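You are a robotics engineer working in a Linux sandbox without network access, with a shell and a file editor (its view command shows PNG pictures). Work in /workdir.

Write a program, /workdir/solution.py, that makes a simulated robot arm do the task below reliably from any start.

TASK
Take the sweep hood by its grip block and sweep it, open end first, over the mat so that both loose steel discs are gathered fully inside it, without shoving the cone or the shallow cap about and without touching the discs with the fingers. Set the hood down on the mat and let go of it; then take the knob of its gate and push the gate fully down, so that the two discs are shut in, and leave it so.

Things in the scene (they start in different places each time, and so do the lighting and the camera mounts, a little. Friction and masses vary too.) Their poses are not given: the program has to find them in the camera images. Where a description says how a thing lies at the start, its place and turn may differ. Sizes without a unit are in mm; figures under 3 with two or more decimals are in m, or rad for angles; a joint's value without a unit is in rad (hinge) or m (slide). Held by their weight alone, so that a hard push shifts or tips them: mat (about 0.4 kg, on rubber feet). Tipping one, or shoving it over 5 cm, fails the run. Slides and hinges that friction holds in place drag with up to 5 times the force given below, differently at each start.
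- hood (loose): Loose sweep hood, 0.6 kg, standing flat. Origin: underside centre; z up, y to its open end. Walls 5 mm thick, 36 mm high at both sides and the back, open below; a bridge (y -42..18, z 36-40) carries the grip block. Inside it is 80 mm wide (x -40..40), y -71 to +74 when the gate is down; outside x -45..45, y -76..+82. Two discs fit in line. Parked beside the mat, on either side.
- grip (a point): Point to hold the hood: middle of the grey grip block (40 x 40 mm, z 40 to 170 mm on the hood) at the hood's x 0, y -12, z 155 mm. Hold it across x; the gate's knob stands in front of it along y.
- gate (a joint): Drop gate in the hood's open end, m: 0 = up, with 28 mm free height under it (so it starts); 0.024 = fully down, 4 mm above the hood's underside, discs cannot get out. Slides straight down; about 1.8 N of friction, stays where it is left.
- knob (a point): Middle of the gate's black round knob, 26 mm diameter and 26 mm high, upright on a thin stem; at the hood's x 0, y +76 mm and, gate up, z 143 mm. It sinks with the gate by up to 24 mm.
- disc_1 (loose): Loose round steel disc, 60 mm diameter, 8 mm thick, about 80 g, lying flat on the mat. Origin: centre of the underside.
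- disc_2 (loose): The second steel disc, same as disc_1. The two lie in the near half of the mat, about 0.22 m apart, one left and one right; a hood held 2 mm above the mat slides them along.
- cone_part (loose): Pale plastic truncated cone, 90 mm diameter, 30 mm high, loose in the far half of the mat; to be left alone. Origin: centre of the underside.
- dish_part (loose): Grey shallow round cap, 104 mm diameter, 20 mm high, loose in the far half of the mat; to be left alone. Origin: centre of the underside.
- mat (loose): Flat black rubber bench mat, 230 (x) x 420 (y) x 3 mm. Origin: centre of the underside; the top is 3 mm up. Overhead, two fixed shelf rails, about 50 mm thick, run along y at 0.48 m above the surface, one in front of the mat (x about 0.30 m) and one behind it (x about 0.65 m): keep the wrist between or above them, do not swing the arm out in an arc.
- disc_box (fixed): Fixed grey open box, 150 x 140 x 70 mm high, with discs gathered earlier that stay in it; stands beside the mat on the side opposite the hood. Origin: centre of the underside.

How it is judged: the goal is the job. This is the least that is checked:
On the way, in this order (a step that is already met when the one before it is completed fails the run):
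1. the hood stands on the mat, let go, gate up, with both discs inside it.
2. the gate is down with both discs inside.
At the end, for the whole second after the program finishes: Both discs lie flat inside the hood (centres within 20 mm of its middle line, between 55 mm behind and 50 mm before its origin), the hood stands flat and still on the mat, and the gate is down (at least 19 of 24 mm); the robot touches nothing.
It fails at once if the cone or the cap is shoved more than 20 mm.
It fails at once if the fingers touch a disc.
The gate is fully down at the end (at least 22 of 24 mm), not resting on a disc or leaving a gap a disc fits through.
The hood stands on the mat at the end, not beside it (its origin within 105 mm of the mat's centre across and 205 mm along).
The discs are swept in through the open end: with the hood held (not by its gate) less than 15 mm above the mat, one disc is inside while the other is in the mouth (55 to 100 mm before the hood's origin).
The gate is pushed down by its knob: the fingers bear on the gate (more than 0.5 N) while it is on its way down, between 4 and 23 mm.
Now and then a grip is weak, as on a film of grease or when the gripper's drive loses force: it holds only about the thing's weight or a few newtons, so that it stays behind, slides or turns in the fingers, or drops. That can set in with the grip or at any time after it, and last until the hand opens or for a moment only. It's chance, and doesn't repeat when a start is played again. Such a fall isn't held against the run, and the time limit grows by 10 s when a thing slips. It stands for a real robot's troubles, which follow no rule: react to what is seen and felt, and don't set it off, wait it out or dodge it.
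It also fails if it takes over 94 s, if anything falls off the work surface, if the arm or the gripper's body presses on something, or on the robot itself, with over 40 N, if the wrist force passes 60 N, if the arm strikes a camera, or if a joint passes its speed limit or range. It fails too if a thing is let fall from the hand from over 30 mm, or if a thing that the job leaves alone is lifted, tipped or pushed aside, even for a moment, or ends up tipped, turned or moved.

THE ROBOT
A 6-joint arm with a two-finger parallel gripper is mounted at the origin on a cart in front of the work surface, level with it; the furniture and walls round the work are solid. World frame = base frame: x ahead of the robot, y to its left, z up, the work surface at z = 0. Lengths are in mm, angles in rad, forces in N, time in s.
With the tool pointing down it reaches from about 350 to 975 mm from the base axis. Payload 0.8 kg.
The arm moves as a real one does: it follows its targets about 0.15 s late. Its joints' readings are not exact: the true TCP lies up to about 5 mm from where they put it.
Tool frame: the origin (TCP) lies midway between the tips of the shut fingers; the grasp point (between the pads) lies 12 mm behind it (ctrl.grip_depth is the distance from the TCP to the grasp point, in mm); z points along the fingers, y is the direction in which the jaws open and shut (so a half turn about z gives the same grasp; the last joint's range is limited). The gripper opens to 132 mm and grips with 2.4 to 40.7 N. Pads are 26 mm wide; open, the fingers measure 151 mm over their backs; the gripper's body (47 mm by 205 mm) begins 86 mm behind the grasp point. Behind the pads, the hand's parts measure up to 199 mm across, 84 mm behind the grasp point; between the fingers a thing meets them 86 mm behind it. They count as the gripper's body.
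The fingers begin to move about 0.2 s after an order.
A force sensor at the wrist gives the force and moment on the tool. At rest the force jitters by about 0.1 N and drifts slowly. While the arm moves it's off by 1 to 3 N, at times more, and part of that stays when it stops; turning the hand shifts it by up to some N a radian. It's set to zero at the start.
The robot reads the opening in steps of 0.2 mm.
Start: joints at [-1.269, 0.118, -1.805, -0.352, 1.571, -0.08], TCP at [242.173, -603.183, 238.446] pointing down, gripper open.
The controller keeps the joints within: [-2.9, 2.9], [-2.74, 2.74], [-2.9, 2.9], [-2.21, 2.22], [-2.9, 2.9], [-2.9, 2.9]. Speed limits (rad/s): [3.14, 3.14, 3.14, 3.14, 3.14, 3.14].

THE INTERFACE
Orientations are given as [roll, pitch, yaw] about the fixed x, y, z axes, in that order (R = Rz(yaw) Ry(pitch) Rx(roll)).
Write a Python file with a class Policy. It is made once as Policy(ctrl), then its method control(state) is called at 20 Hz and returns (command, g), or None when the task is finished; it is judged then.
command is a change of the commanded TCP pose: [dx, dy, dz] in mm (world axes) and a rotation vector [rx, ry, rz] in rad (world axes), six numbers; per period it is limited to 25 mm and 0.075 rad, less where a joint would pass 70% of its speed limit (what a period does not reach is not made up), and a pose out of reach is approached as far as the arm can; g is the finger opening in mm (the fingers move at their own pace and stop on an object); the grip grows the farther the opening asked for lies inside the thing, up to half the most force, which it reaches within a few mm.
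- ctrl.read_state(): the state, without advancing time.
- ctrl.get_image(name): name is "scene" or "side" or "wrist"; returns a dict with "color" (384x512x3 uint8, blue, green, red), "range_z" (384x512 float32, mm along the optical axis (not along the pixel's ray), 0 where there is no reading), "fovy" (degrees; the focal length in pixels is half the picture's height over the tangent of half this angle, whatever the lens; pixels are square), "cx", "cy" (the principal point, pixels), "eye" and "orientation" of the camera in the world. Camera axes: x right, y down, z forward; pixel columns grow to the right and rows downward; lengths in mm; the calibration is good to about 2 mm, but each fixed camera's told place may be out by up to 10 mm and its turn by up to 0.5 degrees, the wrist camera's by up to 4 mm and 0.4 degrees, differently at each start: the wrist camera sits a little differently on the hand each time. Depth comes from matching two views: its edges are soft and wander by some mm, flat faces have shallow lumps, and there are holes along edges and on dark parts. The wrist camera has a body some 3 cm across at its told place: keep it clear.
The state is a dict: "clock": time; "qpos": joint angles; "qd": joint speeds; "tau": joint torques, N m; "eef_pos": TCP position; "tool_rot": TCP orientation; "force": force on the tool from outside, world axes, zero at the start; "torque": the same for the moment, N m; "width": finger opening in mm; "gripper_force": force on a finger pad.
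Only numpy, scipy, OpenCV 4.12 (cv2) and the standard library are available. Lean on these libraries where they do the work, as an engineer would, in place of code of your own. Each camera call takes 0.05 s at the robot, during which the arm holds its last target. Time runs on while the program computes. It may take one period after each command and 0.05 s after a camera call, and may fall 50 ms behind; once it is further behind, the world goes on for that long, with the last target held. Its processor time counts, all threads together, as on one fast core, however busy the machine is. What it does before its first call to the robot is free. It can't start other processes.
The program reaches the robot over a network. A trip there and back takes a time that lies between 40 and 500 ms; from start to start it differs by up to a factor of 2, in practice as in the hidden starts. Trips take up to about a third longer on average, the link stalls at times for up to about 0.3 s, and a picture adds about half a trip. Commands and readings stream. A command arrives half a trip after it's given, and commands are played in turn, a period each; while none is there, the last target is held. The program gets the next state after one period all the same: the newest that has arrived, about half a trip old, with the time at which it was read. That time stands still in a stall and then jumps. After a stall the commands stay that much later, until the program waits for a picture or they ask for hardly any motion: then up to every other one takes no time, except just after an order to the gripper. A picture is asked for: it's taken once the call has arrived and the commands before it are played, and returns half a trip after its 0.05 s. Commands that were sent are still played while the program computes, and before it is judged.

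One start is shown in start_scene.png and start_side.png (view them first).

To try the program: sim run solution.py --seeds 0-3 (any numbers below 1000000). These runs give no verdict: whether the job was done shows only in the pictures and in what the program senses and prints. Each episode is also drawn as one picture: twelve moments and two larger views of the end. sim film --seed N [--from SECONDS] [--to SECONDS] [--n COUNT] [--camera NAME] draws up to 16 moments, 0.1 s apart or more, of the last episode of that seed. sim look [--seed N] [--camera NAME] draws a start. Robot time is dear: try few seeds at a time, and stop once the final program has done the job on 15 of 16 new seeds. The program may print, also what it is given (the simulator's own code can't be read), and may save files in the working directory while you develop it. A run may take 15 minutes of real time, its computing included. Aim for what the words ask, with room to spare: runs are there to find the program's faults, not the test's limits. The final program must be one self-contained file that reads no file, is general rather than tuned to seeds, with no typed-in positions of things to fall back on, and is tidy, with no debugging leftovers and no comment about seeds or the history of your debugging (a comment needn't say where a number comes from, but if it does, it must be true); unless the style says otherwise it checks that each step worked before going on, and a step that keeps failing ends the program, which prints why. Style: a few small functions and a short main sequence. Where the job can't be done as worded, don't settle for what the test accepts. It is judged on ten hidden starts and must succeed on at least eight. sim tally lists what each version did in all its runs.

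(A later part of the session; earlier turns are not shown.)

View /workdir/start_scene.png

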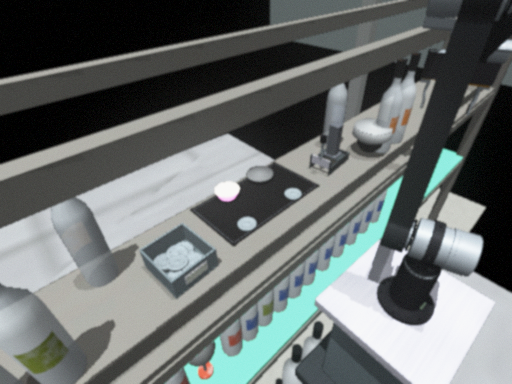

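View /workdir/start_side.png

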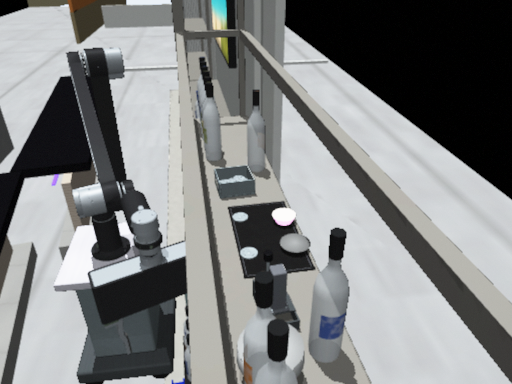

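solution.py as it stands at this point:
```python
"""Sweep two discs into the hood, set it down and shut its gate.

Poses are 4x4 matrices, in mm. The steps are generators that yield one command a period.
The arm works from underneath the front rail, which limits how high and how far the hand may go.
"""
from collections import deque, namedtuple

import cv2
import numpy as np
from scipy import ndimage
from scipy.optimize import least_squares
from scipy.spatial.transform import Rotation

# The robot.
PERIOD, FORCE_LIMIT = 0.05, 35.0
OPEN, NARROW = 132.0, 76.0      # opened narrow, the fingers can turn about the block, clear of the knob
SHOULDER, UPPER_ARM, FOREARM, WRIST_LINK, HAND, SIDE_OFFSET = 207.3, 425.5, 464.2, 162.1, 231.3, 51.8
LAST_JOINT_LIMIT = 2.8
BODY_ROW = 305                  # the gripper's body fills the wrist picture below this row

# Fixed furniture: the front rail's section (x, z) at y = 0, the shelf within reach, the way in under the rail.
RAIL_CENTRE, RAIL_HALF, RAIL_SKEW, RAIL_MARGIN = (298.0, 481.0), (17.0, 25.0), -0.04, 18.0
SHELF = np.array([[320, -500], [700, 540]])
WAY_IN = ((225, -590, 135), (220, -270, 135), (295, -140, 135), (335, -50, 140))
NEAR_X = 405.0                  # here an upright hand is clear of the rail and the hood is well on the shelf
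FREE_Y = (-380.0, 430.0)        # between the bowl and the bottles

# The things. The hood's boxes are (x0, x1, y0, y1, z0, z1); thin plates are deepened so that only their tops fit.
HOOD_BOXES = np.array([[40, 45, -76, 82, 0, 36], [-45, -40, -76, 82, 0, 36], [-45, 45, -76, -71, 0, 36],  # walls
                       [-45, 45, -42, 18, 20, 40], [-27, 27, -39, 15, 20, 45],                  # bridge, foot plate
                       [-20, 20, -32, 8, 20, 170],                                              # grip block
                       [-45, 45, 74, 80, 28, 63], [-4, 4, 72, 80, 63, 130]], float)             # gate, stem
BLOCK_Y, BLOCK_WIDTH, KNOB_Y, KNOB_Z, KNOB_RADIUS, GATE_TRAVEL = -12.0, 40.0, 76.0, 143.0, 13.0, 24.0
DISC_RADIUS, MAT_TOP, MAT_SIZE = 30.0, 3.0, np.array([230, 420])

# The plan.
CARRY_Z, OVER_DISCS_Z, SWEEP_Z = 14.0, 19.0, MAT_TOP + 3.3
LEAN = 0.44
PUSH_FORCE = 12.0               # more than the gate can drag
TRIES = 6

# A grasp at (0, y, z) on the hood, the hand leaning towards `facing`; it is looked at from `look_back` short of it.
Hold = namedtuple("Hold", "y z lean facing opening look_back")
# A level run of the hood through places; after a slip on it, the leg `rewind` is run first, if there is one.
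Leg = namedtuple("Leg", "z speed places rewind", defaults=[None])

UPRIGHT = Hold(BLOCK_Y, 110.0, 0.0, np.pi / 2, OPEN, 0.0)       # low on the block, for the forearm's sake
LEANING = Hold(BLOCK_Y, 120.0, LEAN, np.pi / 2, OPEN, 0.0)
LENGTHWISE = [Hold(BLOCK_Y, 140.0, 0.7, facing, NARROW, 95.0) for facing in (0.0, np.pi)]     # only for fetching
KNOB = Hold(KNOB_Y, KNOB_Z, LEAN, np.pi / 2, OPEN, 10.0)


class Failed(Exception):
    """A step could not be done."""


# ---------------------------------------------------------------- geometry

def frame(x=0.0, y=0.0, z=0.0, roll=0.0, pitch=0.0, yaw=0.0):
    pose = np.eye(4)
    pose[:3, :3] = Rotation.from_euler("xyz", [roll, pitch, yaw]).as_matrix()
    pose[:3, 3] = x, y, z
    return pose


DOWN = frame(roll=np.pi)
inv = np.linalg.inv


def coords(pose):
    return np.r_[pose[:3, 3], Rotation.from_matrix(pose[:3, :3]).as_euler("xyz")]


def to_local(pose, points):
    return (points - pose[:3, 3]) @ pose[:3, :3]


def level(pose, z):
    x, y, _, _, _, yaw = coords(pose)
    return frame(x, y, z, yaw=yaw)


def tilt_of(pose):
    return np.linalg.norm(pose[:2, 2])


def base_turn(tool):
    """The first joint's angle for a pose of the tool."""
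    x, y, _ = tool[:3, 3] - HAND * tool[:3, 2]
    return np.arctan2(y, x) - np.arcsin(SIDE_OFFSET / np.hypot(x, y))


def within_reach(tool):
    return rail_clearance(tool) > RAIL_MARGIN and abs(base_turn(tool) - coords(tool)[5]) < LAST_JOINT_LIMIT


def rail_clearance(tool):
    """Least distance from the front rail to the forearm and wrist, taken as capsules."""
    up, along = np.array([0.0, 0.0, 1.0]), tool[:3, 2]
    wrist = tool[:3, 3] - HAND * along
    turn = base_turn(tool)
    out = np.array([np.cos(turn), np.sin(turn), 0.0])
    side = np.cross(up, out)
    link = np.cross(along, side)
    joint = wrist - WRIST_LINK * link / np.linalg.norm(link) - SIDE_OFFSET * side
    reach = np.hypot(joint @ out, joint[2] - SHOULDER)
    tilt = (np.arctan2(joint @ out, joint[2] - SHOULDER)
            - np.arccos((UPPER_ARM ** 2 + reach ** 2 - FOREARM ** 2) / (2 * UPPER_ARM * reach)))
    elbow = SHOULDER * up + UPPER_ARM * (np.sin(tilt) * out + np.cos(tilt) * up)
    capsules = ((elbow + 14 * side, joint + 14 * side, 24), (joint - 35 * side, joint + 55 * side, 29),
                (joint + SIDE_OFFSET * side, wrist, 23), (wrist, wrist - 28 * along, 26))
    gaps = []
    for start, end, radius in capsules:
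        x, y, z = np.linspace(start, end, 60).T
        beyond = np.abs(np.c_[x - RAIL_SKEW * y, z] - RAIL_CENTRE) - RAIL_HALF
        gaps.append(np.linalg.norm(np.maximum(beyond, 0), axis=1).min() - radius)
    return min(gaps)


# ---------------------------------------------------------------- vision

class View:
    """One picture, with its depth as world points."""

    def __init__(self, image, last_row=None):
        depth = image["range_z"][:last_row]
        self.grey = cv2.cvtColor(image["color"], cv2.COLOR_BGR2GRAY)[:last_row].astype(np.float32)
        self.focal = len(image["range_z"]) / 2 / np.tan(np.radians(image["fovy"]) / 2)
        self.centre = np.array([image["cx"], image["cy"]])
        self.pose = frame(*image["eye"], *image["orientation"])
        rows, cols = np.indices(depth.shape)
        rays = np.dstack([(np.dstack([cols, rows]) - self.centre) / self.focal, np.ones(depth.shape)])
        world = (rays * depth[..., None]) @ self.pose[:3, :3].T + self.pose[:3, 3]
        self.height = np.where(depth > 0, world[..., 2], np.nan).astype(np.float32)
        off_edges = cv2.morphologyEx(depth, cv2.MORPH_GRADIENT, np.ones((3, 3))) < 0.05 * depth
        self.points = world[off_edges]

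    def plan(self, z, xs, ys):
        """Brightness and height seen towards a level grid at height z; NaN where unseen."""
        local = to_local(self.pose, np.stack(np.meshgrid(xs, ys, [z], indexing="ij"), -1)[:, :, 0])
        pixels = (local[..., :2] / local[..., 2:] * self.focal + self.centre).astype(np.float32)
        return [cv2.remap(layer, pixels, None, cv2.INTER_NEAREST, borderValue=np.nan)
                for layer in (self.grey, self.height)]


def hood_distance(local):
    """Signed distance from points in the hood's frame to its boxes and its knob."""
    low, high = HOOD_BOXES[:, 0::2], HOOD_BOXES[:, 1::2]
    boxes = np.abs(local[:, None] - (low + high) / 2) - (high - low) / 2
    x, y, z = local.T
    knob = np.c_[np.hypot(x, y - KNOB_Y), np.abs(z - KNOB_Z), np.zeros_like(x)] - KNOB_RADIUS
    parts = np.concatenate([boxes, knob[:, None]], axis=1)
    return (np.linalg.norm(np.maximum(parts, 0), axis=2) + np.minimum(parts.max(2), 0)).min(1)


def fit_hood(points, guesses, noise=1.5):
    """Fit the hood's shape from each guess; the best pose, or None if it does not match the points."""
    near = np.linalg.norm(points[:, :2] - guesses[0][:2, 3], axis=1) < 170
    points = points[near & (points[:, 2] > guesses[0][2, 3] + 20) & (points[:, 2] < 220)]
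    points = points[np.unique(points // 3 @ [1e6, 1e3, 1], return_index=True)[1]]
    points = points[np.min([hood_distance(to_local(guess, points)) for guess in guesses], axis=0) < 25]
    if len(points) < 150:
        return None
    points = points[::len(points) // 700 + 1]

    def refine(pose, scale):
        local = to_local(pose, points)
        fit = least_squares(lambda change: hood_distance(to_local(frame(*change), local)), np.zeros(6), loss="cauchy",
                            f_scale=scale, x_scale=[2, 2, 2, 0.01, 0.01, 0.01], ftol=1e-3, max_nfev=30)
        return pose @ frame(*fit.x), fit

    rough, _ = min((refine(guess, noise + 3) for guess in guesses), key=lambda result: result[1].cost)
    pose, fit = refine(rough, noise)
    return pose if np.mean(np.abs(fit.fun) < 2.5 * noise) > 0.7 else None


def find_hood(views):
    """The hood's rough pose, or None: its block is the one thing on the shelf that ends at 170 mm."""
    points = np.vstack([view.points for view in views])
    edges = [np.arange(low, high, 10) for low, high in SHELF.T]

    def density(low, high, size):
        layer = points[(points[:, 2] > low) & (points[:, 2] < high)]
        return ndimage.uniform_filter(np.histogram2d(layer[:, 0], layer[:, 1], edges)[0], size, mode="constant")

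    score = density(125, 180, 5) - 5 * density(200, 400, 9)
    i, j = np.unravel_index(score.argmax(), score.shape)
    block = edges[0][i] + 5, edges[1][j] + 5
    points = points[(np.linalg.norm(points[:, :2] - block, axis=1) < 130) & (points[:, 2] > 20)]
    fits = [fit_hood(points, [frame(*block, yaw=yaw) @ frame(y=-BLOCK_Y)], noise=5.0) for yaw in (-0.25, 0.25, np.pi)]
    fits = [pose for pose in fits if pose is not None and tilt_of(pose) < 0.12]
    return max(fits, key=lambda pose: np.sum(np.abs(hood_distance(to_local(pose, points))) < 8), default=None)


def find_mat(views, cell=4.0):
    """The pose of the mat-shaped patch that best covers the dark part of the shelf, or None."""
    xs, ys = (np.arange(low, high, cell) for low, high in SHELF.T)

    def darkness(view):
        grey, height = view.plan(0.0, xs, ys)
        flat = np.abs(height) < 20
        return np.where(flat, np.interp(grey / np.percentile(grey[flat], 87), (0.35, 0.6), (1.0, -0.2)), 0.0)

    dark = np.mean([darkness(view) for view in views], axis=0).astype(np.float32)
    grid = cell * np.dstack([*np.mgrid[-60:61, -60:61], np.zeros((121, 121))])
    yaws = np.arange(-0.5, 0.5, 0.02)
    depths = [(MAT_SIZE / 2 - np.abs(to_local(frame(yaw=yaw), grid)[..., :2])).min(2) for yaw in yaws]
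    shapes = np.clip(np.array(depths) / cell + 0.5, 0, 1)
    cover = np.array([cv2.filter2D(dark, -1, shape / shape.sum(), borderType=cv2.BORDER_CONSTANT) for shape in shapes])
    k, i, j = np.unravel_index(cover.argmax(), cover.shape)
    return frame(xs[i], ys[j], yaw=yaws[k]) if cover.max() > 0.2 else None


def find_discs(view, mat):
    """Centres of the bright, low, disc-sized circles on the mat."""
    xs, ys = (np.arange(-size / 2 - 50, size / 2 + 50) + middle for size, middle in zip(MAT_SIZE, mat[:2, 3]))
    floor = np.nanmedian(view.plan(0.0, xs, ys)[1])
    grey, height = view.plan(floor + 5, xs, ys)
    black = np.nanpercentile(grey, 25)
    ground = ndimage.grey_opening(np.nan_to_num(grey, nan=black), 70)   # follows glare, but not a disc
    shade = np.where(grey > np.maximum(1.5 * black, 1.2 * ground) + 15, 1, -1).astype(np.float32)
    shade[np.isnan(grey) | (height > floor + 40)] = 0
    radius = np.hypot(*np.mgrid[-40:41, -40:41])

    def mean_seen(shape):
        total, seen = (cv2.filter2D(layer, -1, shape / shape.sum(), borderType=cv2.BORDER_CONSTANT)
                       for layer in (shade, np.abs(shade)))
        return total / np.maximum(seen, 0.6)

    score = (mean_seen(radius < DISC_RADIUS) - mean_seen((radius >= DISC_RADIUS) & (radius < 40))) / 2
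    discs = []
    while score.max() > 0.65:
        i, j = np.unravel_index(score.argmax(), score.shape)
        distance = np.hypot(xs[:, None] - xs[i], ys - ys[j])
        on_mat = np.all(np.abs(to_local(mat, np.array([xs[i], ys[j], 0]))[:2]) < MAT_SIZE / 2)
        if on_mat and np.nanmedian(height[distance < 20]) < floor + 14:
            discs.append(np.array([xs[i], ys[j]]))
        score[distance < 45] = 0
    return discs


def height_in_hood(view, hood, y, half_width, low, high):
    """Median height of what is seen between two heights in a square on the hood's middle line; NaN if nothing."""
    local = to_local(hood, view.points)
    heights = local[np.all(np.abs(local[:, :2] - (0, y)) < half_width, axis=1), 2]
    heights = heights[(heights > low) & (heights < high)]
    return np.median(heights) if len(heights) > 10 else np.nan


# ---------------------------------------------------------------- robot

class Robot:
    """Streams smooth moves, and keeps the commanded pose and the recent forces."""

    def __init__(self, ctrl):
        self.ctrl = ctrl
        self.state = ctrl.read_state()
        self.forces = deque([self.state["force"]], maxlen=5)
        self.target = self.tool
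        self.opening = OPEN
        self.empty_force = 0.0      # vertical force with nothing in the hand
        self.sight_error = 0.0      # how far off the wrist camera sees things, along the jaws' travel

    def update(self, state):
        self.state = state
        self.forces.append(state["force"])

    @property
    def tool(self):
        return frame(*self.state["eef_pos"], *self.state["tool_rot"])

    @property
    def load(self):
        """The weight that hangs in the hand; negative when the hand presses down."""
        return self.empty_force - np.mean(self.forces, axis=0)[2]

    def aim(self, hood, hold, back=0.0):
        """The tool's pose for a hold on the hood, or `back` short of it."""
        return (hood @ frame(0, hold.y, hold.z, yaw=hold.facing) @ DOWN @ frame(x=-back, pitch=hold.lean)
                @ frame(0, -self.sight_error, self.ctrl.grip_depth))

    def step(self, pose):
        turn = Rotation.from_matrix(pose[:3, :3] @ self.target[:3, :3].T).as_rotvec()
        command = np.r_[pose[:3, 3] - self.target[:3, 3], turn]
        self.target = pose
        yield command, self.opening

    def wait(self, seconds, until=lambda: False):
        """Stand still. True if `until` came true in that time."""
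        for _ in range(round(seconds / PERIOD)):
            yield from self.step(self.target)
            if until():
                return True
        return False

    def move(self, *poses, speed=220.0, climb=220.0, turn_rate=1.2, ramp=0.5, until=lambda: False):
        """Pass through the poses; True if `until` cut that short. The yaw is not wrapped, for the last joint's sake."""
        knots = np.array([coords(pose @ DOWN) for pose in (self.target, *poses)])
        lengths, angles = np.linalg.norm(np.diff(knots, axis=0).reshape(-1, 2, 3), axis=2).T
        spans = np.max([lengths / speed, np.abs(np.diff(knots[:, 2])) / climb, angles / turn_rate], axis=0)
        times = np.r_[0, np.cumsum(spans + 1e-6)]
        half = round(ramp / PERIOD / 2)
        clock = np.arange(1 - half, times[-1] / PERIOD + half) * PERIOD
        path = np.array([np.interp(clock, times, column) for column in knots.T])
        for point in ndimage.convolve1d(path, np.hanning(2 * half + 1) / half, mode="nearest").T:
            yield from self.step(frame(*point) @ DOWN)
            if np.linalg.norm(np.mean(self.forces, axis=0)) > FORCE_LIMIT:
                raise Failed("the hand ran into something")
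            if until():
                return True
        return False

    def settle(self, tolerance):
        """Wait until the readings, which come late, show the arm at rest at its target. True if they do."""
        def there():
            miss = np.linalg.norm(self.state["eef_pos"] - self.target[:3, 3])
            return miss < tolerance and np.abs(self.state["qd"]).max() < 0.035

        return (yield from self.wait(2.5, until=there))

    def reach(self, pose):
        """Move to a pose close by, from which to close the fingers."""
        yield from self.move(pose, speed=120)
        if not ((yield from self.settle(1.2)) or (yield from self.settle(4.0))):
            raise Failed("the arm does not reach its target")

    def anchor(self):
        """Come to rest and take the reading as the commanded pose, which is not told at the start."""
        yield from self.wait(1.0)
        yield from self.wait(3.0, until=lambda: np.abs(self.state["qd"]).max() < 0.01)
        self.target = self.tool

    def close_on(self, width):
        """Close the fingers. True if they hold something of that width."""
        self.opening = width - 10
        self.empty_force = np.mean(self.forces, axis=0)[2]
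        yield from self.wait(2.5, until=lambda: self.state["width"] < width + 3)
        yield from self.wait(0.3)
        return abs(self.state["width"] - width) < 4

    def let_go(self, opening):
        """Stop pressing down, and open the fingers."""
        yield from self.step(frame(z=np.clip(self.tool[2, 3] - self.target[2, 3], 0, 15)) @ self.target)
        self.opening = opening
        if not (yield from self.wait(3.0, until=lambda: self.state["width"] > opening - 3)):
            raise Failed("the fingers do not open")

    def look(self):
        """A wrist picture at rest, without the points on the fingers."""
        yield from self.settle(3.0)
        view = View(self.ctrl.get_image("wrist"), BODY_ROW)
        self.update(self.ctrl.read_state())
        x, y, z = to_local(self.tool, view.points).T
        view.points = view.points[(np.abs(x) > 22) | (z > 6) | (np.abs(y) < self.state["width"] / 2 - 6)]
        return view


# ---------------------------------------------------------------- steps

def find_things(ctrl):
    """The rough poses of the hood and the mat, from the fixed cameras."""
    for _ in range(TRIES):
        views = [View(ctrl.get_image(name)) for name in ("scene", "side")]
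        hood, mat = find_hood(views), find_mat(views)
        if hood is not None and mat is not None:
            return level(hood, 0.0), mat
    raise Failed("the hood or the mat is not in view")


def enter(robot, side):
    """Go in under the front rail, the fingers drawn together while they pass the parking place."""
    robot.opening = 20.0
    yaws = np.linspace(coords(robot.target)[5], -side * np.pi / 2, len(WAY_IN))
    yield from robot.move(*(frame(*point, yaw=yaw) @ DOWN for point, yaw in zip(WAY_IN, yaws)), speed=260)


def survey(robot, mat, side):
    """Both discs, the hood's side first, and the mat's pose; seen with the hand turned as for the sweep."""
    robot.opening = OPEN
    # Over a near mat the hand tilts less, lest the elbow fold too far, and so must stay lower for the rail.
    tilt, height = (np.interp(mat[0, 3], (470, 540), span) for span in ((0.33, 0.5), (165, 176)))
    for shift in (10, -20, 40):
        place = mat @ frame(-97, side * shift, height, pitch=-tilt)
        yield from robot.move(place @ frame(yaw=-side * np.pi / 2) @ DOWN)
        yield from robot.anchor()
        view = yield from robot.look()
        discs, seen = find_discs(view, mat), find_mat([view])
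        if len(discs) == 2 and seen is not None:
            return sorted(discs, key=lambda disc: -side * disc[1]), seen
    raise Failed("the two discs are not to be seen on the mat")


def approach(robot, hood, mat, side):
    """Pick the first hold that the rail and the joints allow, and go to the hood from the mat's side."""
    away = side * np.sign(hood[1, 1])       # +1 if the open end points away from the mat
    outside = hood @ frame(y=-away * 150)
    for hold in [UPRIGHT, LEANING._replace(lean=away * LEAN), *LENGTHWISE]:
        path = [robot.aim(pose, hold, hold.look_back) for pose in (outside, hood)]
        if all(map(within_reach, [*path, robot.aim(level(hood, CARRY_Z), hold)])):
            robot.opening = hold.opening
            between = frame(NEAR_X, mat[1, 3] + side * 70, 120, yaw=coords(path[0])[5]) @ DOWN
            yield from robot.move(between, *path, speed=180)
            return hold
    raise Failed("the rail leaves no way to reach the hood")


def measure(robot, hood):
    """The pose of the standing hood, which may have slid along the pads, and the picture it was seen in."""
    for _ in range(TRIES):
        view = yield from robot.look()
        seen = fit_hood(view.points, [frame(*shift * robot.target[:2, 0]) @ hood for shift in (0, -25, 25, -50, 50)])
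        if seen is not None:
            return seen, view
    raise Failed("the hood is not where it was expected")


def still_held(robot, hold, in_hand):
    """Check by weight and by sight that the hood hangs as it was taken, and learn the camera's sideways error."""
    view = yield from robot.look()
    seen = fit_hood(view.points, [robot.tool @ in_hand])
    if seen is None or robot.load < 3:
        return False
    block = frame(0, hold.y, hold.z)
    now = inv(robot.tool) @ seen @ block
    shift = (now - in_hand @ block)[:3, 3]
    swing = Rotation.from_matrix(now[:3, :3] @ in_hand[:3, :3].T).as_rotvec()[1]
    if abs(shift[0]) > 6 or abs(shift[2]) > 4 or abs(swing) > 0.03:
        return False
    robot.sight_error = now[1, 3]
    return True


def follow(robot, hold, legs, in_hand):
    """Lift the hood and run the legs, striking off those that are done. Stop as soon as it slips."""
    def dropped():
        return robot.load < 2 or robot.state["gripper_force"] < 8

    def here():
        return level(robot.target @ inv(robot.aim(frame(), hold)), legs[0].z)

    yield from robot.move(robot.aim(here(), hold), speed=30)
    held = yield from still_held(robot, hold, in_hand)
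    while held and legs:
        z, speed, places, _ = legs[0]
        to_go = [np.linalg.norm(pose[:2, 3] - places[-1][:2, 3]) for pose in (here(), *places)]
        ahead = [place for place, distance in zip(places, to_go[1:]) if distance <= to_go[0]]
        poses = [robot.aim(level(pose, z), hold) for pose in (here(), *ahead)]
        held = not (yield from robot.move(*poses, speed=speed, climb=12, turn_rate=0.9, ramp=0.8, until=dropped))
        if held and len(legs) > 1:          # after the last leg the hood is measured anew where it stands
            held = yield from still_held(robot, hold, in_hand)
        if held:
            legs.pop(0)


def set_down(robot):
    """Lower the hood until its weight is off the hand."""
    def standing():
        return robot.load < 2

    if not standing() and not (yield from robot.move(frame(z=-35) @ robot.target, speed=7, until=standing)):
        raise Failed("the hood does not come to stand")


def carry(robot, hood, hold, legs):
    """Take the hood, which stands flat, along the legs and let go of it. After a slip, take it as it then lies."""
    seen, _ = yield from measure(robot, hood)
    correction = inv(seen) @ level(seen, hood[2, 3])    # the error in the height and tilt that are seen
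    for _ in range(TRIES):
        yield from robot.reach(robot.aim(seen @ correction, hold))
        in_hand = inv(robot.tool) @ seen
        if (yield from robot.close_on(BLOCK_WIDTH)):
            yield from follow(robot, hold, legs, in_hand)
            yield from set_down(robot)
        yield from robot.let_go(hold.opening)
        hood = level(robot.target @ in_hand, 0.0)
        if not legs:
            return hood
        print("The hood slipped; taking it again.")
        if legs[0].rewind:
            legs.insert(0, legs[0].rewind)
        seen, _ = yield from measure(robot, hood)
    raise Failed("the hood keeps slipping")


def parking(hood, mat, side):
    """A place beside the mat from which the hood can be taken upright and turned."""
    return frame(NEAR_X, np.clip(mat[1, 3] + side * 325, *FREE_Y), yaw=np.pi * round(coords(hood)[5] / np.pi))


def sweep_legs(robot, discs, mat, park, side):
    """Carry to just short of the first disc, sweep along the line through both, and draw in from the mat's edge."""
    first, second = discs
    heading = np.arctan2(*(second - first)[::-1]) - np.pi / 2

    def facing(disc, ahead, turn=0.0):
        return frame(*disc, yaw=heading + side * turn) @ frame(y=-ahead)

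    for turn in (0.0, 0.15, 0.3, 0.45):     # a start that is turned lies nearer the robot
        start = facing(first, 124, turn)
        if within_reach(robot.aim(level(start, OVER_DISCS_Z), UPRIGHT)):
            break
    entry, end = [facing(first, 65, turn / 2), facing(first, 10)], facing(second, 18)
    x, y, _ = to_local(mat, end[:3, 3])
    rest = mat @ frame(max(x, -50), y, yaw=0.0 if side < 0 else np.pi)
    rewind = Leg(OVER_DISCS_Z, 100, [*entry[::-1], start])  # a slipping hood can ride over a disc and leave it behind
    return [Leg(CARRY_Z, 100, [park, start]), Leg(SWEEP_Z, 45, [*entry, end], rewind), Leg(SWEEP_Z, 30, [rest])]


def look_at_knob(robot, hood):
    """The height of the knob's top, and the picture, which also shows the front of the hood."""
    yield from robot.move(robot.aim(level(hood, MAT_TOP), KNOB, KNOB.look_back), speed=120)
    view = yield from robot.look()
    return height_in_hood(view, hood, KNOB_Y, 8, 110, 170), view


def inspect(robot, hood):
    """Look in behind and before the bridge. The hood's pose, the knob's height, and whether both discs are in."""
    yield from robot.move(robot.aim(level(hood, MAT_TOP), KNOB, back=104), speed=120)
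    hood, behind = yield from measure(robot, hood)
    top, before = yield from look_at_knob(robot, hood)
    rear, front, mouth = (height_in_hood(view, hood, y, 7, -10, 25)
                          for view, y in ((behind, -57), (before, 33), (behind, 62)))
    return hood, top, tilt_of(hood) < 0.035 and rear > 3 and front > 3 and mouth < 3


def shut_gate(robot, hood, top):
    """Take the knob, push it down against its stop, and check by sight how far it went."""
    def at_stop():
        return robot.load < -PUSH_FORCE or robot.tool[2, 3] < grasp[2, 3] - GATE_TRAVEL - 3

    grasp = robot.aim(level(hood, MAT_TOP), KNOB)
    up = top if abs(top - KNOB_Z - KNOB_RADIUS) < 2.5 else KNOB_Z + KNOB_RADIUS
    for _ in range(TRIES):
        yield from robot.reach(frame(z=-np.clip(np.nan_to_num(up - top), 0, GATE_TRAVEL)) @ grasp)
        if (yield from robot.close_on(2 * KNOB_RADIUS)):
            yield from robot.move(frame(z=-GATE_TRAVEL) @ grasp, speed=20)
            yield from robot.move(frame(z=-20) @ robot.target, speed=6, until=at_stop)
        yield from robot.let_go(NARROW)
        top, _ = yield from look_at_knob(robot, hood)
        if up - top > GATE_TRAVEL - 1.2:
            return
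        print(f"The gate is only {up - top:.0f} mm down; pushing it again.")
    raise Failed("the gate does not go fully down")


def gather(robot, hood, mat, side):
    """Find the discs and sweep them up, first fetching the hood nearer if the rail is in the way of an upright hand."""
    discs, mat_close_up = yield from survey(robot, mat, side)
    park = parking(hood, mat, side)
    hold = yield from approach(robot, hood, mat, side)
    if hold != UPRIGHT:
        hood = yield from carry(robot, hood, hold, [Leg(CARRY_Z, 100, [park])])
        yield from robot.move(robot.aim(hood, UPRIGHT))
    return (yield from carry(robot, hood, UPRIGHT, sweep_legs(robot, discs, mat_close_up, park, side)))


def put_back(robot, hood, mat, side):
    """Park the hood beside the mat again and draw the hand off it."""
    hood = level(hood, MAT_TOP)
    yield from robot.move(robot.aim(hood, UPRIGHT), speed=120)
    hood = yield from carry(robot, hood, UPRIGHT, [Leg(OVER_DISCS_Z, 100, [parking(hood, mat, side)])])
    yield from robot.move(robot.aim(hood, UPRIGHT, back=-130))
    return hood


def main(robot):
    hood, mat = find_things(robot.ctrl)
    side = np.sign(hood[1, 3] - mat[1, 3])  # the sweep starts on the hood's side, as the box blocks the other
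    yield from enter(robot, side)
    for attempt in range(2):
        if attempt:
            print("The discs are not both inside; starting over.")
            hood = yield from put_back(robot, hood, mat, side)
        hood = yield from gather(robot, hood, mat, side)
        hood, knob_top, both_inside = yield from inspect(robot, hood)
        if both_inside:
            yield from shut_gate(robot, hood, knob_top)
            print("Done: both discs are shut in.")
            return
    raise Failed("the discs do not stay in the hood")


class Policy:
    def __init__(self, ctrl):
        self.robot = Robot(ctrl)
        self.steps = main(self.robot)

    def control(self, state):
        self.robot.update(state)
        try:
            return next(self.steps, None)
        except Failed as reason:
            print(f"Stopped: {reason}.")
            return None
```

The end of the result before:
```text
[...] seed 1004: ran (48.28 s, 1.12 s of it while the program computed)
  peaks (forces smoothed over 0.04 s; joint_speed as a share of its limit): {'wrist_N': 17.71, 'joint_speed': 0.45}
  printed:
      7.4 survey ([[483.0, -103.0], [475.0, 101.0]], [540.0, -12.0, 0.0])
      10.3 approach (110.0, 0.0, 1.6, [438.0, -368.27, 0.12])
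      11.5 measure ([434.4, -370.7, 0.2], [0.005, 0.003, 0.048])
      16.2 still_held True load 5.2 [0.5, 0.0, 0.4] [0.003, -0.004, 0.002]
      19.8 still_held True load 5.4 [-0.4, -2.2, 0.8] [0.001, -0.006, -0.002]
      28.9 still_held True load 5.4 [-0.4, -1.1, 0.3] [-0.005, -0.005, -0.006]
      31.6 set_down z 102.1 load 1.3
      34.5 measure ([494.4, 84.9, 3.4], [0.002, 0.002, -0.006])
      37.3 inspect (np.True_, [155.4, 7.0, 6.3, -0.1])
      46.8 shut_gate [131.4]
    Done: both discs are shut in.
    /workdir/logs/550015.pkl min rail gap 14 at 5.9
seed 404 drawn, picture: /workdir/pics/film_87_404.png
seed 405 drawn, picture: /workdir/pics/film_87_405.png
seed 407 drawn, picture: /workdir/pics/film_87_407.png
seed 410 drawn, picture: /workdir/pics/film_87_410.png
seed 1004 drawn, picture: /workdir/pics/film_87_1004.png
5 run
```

```bash
cd /workdir; sed -i 's/rear > 3 and front > 3 and mouth < 3/rear > 2.5 and front > 2.5 and mouth < 2.5/' solution.py; awk 'length>120' solution.py; sim run solution.py --seeds 2000-2007; sim run solution.py --seeds 2008-2015
```

```text
seed 2000: ran (61.22 s, 1.03 s of it while the program computed)
  peaks (forces smoothed over 0.04 s; joint_speed as a share of its limit): {'wrist_N': 17.5, 'joint_speed': 0.45}
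  printed:
    Done: both discs are shut in.
seed 2001: ran (51.4 s, 0.98 s of it while the program computed)
  peaks (forces smoothed over 0.04 s; joint_speed as a share of its limit): {'wrist_N': 16.55, 'joint_speed': 0.43}
  printed:
    Done: both discs are shut in.
seed 2002: ran (49.02 s, 0.85 s of it while the program computed)
  peaks (forces smoothed over 0.04 s; joint_speed as a share of its limit): {'wrist_N': 18.45, 'joint_speed': 0.46}
  printed:
    Done: both discs are shut in.
seed 2003: ran (64.51 s, 1.17 s of it while the program computed)
  peaks (forces smoothed over 0.04 s; joint_speed as a share of its limit): {'wrist_N': 17.22, 'joint_speed': 0.46}
  printed:
    Done: both discs are shut in.
seed 2004: ran (60.82 s, 1.11 s of it while the program computed)
  peaks (forces smoothed over 0.04 s; joint_speed as a share of its limit): {'wrist_N': 17.15, 'joint_speed': 0.5}
  printed:
    The hood slipped; taking it again.
    Done: both discs are shut in.
seed 2005: ran (50.14 s, 0.91 s of it while the program computed)
  peaks (forces smoothed over 0.04 s; joint_speed as a share of its limit): {'wrist_N': 18.89, 'joint_speed': 0.45}
  printed:
    Done: both discs are shut in.
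seed 2006: ran (66.16 s, 1.01 s of it while the program computed)
  peaks (forces smoothed over 0.04 s; joint_speed as a share of its limit): {'wrist_N': 17.89, 'joint_speed': 0.44}
  printed:
    Done: both discs are shut in.
seed 2007: ran (59.17 s, 1.1 s of it while the program computed)
  peaks (forces smoothed over 0.04 s; joint_speed as a share of its limit): {'wrist_N': 18.89, 'joint_speed': 0.46}
  printed:
    Done: both discs are shut in.
seed 2000 drawn, picture: /workdir/pics/film_95_2000.png
seed 2001 drawn, picture: /workdir/pics/film_95_2001.png
seed 2002 drawn, picture: /workdir/pics/film_95_2002.png
seed 2003 drawn, picture: /workdir/pics/film_95_2003.png
seed 2004 drawn, picture: /workdir/pics/film_95_2004.png
seed 2005 drawn, picture: /workdir/pics/film_95_2005.png
seed 2006 drawn, picture: /workdir/pics/film_95_2006.png
seed 2007 drawn, picture: /workdir/pics/film_95_2007.png
8 run
seed 2008: ran (90.62 s, 1.35 s of it while the program computed)
  peaks (forces smoothed over 0.04 s; joint_speed as a share of its limit): {'wrist_N': 17.57, 'joint_speed': 0.69}
  printed:
    The hood slipped; taking it again.
    Done: both discs are shut in.
seed 2009: ran (63.31 s, 1.04 s of it while the program computed)
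  peaks (forces smoothed over 0.04 s; joint_speed as a share of its limit): {'wrist_N': 17.23, 'joint_speed': 0.43}
  printed:
    Done: both discs are shut in.
seed 2010: ran (44.26 s, 0.88 s of it while the program computed)
  peaks (forces smoothed over 0.04 s; joint_speed as a share of its limit): {'wrist_N': 18.79, 'joint_speed': 0.4}
  printed:
    Done: both discs are shut in.
seed 2011: ran (50.97 s, 0.93 s of it while the program computed)
  peaks (forces smoothed over 0.04 s; joint_speed as a share of its limit): {'wrist_N': 18.14, 'joint_speed': 0.46}
  printed:
    Done: both discs are shut in.
seed 2012: ran (51.28 s, 0.88 s of it while the program computed)
  peaks (forces smoothed over 0.04 s; joint_speed as a share of its limit): {'wrist_N': 17.42, 'joint_speed': 0.51}
  printed:
    Done: both discs are shut in.
seed 2013: ran (75.28 s, 1.32 s of it while the program computed)
  peaks (forces smoothed over 0.04 s; joint_speed as a share of its limit): {'wrist_N': 16.4, 'joint_speed': 0.59}
  printed:
    The hood slipped; taking it again.
    Done: both discs are shut in.
seed 2014: ran (76.77 s, 1.4 s of it while the program computed)
  peaks (forces smoothed over 0.04 s; joint_speed as a share of its limit): {'wrist_N': 19.4, 'joint_speed': 0.46}
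  printed:
    The hood slipped; taking it again.
    Done: both discs are shut in.
seed 2015: ran (46.65 s, 0.91 s of it while the program computed)
  peaks (forces smoothed over 0.04 s; joint_speed as a share of its limit): {'wrist_N': 19.09, 'joint_speed': 0.45}
  printed:
    Done: both discs are shut in.
seed 2008 drawn, picture: /workdir/pics/film_103_2008.png
seed 2009 drawn, picture: /workdir/pics/film_103_2009.png
seed 2010 drawn, picture: /workdir/pics/film_103_2010.png
seed 2011 drawn, picture: /workdir/pics/film_103_2011.png
seed 2012 drawn, picture: /workdir/pics/film_103_2012.png
seed 2013 drawn, picture: /workdir/pics/film_103_2013.png
seed 2014 drawn, picture: /workdir/pics/film_103_2014.png
seed 2015 drawn, picture: /workdir/pics/film_103_2015.png
8 run
```

```bash
cd /workdir; python3 -c "
import cv2,glob,numpy as np
I=[];J=[]
for s in range(2000,2016):
    im=cv2.imread(glob.glob(f'pics/film_*_{s}.png')[0]);a=im[860:1070,60:540].copy();cv2.putText(a,str(s),(3,20),0,.7,(0,0,255),2)
    b=cv2.resize(im[850:1000,810:1010],(280,210));c=im[0:225,0:300][60:200,60:240];d=im[450:675,900:1200][60:200,60:240]
    I.append(np.hstack([a,b]));J.append(np.hstack([c,d]))
cv2.imwrite('a.png',np.vstack([np.hstack(I[k:k+2]) for k in range(0,16,2)]))
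cv2.imwrite('b.png',np.vstack([np.hstack(J[k:k+4]) for k in range(0,16,4)]))"; sim film --seed 2008 --from 30 --to 70 --n 16 --camera wrist; sim tally | tail -25
```

View /workdir/a.png

View /workdir/b.png

View /workdir/pics/film_103_2008.png

```text
picture: /workdir/pics/part_2_2008.png
versions 1-2: 5 runs
version 3, probe0.py: 47 runs, on seeds 4-19,400-429,1004; peak wrist force 0 N, highest fall 0 mm, largest shift of a thing to be left alone 0 mm
version 4, dev.py: 2 runs, on seeds 4,11; peak wrist force 15 N, highest fall 0 mm, largest shift of a thing to be left alone 0 mm
version 5, dev.py: 4 runs, on seeds 8,13,16,19; peak wrist force 17 N, highest fall 0 mm, largest shift of a thing to be left alone 0 mm
version 6, dev.py: 6 runs, on seeds 20-25; peak wrist force 19 N, highest fall 1 mm, largest shift of a thing to be left alone 12 mm
version 7, dev.py: 3 runs, on seeds 25,113,121; peak wrist force 20 N, highest fall 0 mm, largest shift of a thing to be left alone 0 mm
version 8, dev.py: 4 runs, on seeds 121,239,253,339; peak wrist force 22 N, highest fall 0 mm, largest shift of a thing to be left alone 3 mm
version 9, devA.py: 1 runs, on seeds 11; peak wrist force 17 N, highest fall 0 mm, largest shift of a thing to be left alone 0 mm
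version 10, devB.py: 1 runs, on seeds 20; peak wrist force 17 N, highest fall 0 mm, largest shift of a thing to be left alone 1 mm
version 11, devB.py: 1 runs, on seeds 20; peak wrist force 18 N, highest fall 0 mm, largest shift of a thing to be left alone 0 mm
version 12, solution.py: 8 runs, on seeds 1000-1007; peak wrist force 20 N, highest fall 0 mm, largest shift of a thing to be left alone 1 mm
version 13, dev.py: 5 runs, on seeds 404-405,407,410,1004; peak wrist force 23 N, highest fall 0 mm, largest shift of a thing to be left alone 3 mm
version 14, solution.py as it stands: 16 runs, on seeds 2000-2015; peak wrist force 19 N, highest fall 0 mm, largest shift of a thing to be left alone 3 mm
```

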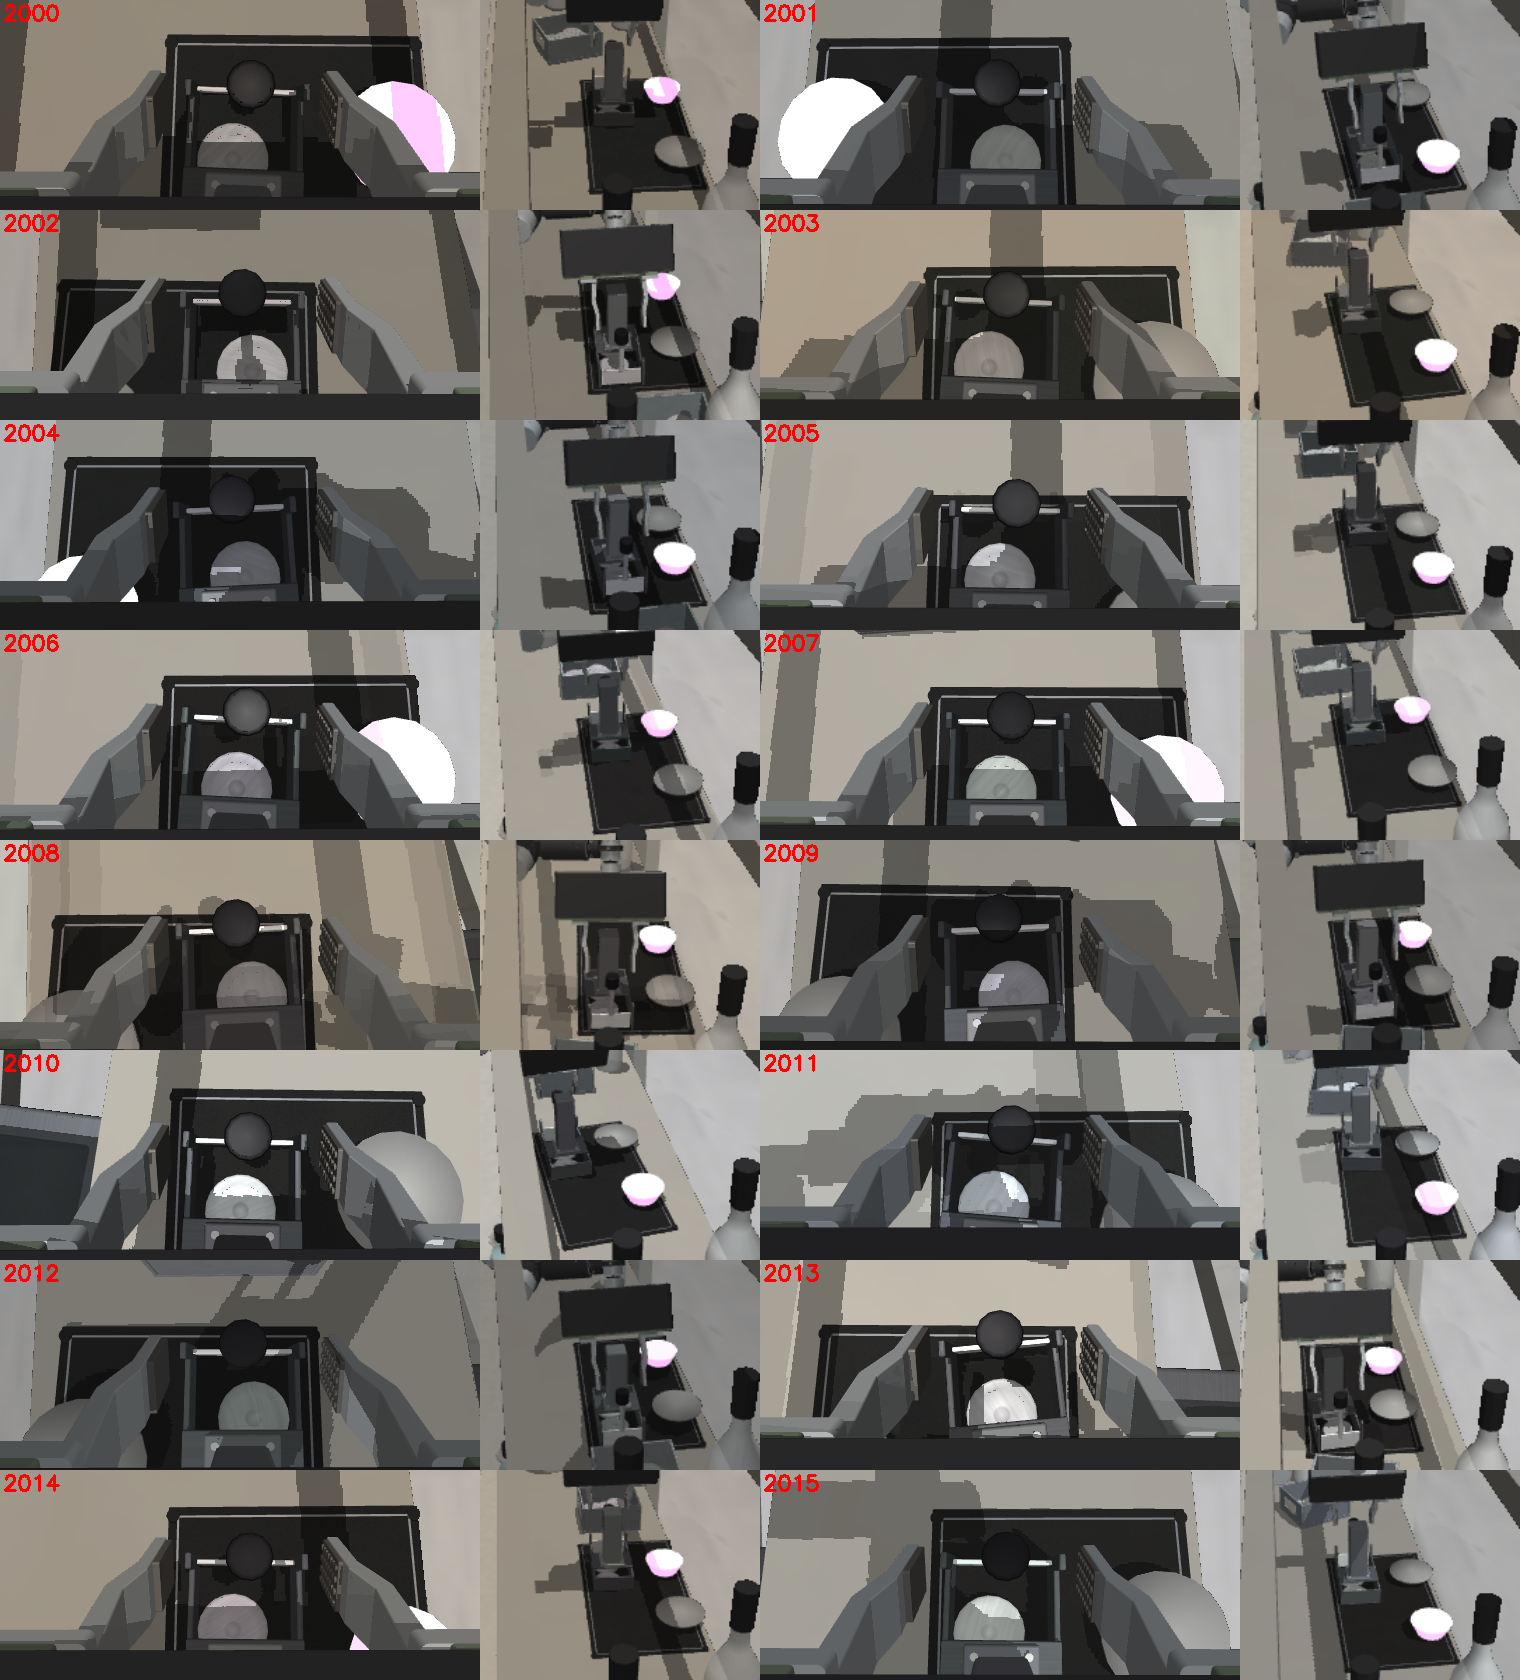

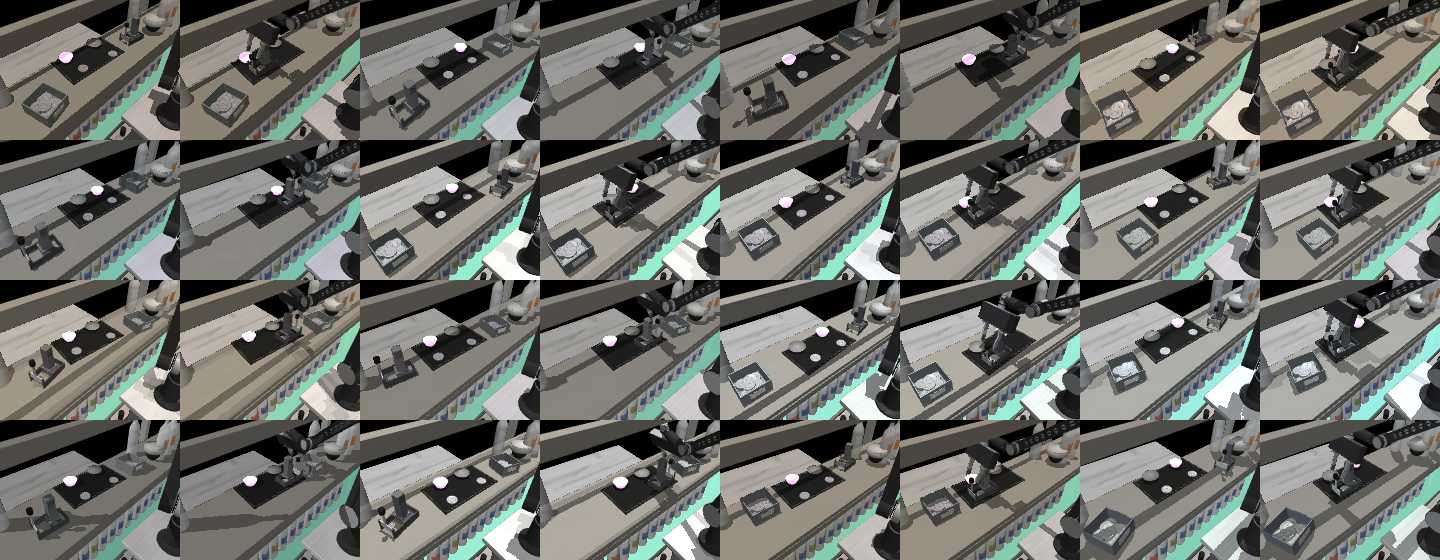

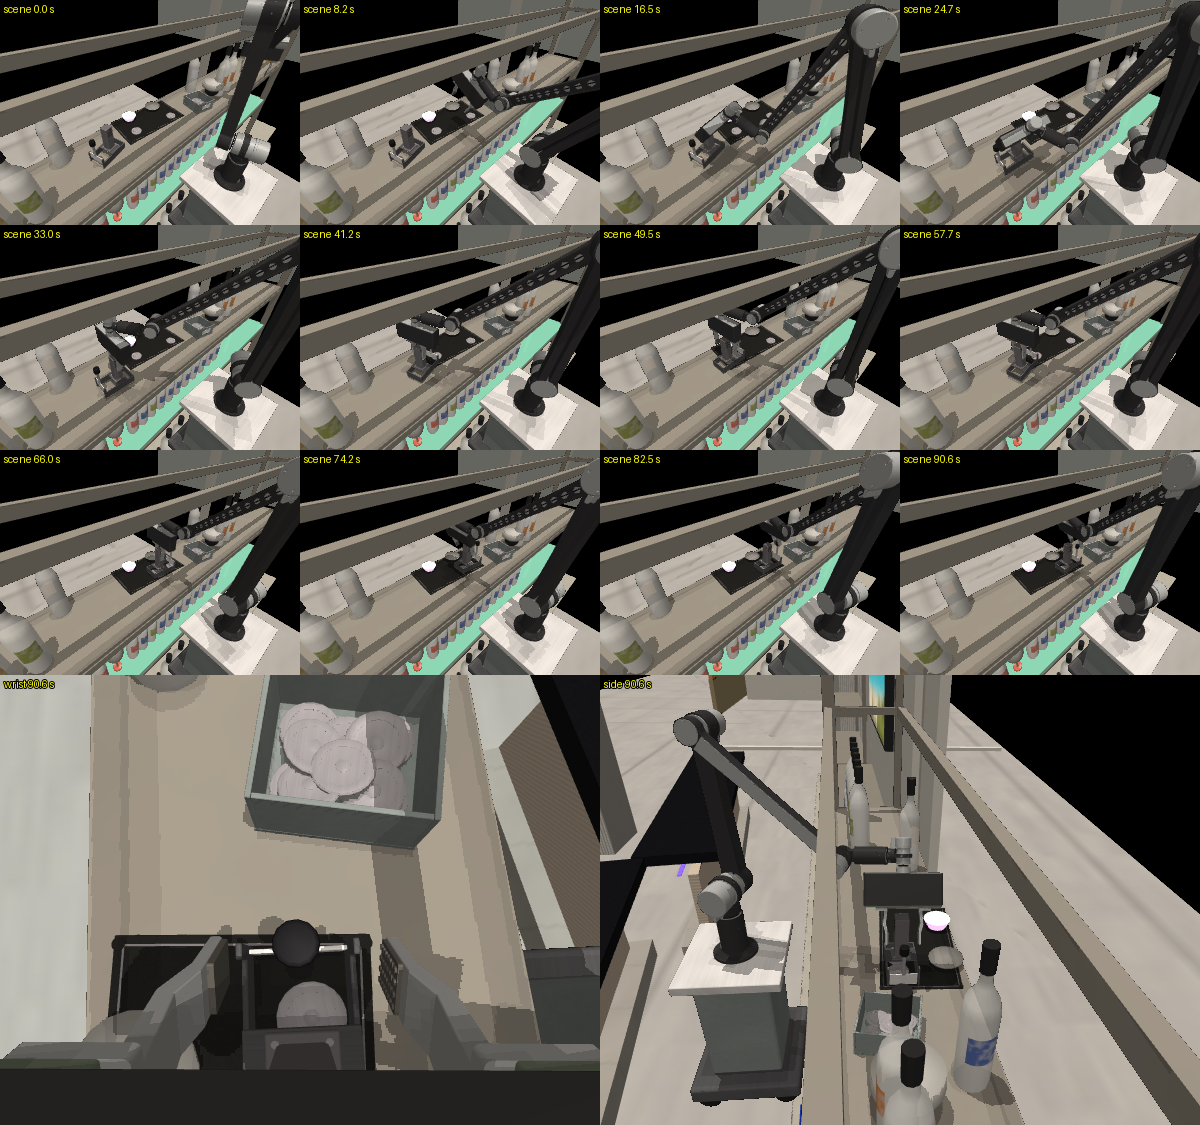

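```bash
cd /workdir; cat > t15.py <<'E'
from solution import *; import pickle,sys
R=[]
for n in sys.argv[1:]:
    log,ims=pickle.load(open(f'logs/{n}.pkl','rb'));a,b=View(ims[-2],BODY_ROW),View(ims[-1],BODY_ROW)
    c=ims[-1]['st']['eef_pos'];xs,ys=np.arange(c[0]-90,c[0]+200,.6),np.arange(c[1]-90,c[1]+90,.6)
    A,B=(np.nan_to_num(v.plan(0,xs,ys)[0]).clip(0,130)*1.9 for v in(a,b))
    R.append(np.dstack([B,B,A]).astype(np.uint8)[:480,:298])
    F=np.array([s['force'] for s,T,o in log if o==16]);t=np.array([s['clock'] for s,T,o in log if o==16])
    G=np.array([s['force'] for s,T,o in log if t[0]-1<s['clock']<t[-1]+1]);G=G-G[0]
    H=np.array([s['force'] for s,T,o in log if t[0]-10<s['clock']<t[0]-4]);H=H-H[-1]
    print(n,'knob Fz %.1f lat %.1f'%(G[:,2].max(),np.hypot(*G[:,:2].T).max()),'setdown Fz %.1f lat %.1f'%(H[:,2].max(),np.hypot(*H[:,:2].T).max()))
cv2.imwrite('a.png',np.hstack(R))
E
python3 t15.py 555863 528867 547038 517745 550015
```

View /workdir/a.png

```text
555863 knob Fz 19.0 lat 13.1 setdown Fz 5.7 lat 9.0
528867 knob Fz 15.2 lat 11.4 setdown Fz 5.4 lat 9.2
547038 knob Fz 14.9 lat 12.0 setdown Fz 6.7 lat 8.3
517745 knob Fz 14.4 lat 12.8 setdown Fz 8.9 lat 10.9
550015 knob Fz 14.0 lat 10.8 setdown Fz 6.1 lat 8.4
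```

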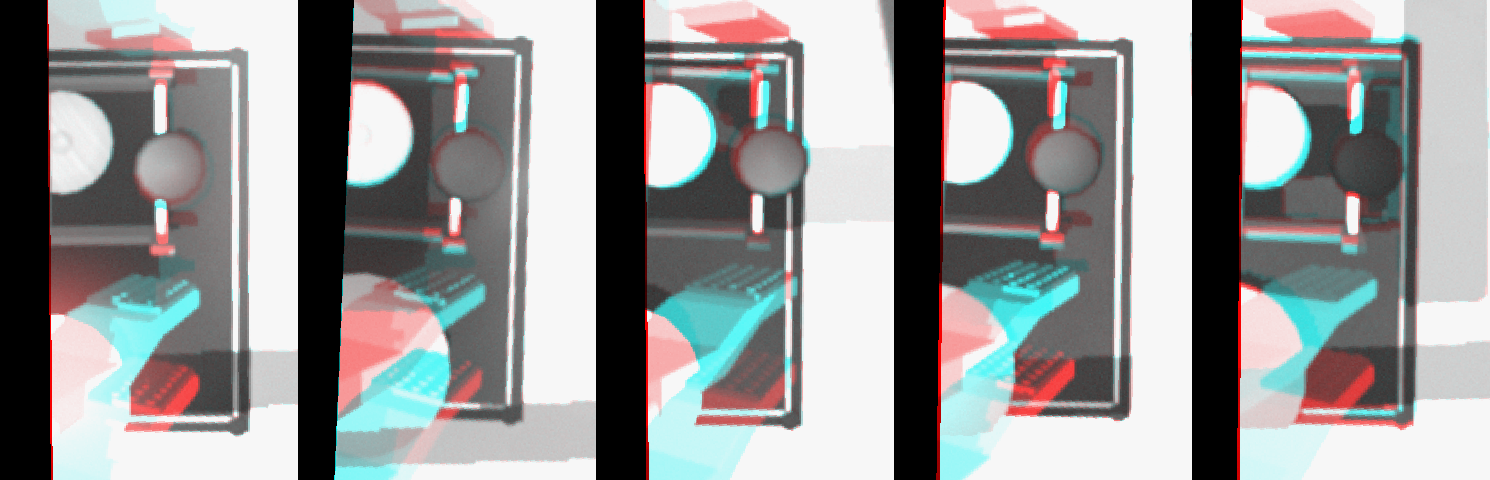

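View /workdir/pics/part_2_2008.png

```bash
cd /workdir; mkdir -p dev && mv t*.py v.py v2.py env.py fit.py kin.py show.py probe*.py dev*.py *.txt *.pkl a.png b.png c.png logs starts dev/; rm -rf __pycache__; ls; wc -l solution.py; grep -n "print(\|open(" solution.py; sim tally | tail -1
```

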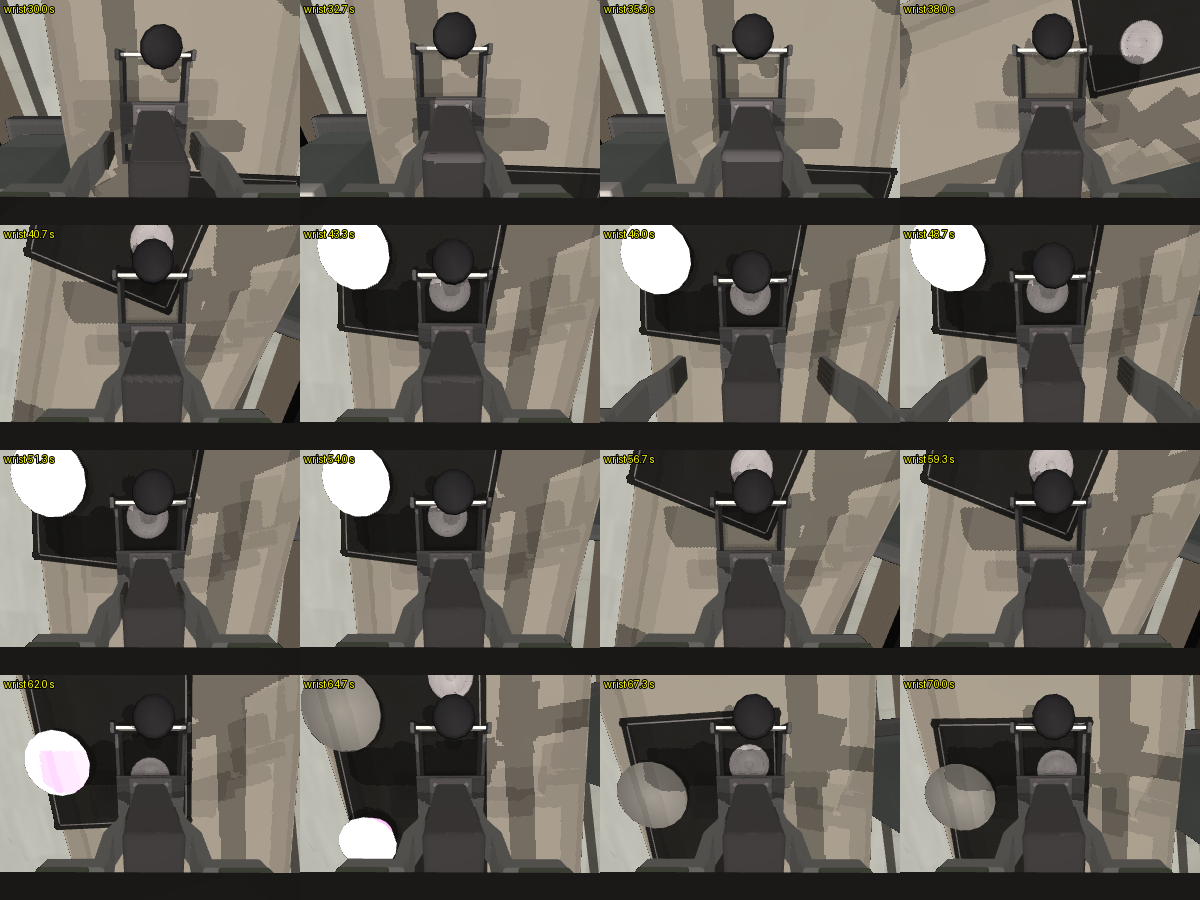

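```text
dev
pics
solution.py
start_scene.png
start_side.png
594 solution.py
478:        print("The hood slipped; taking it again.")
542:        print(f"The gate is only {up - top:.0f} mm down; pushing it again.")
572:            print("The discs are not both inside; starting over.")
578:            print("Done: both discs are shut in.")
593:            print(f"Stopped: {reason}.")
version 14, solution.py as it stands: 16 runs, on seeds 2000-2015; peak wrist force 19 N, highest fall 0 mm, largest shift of a thing to be left alone 3 mm
```

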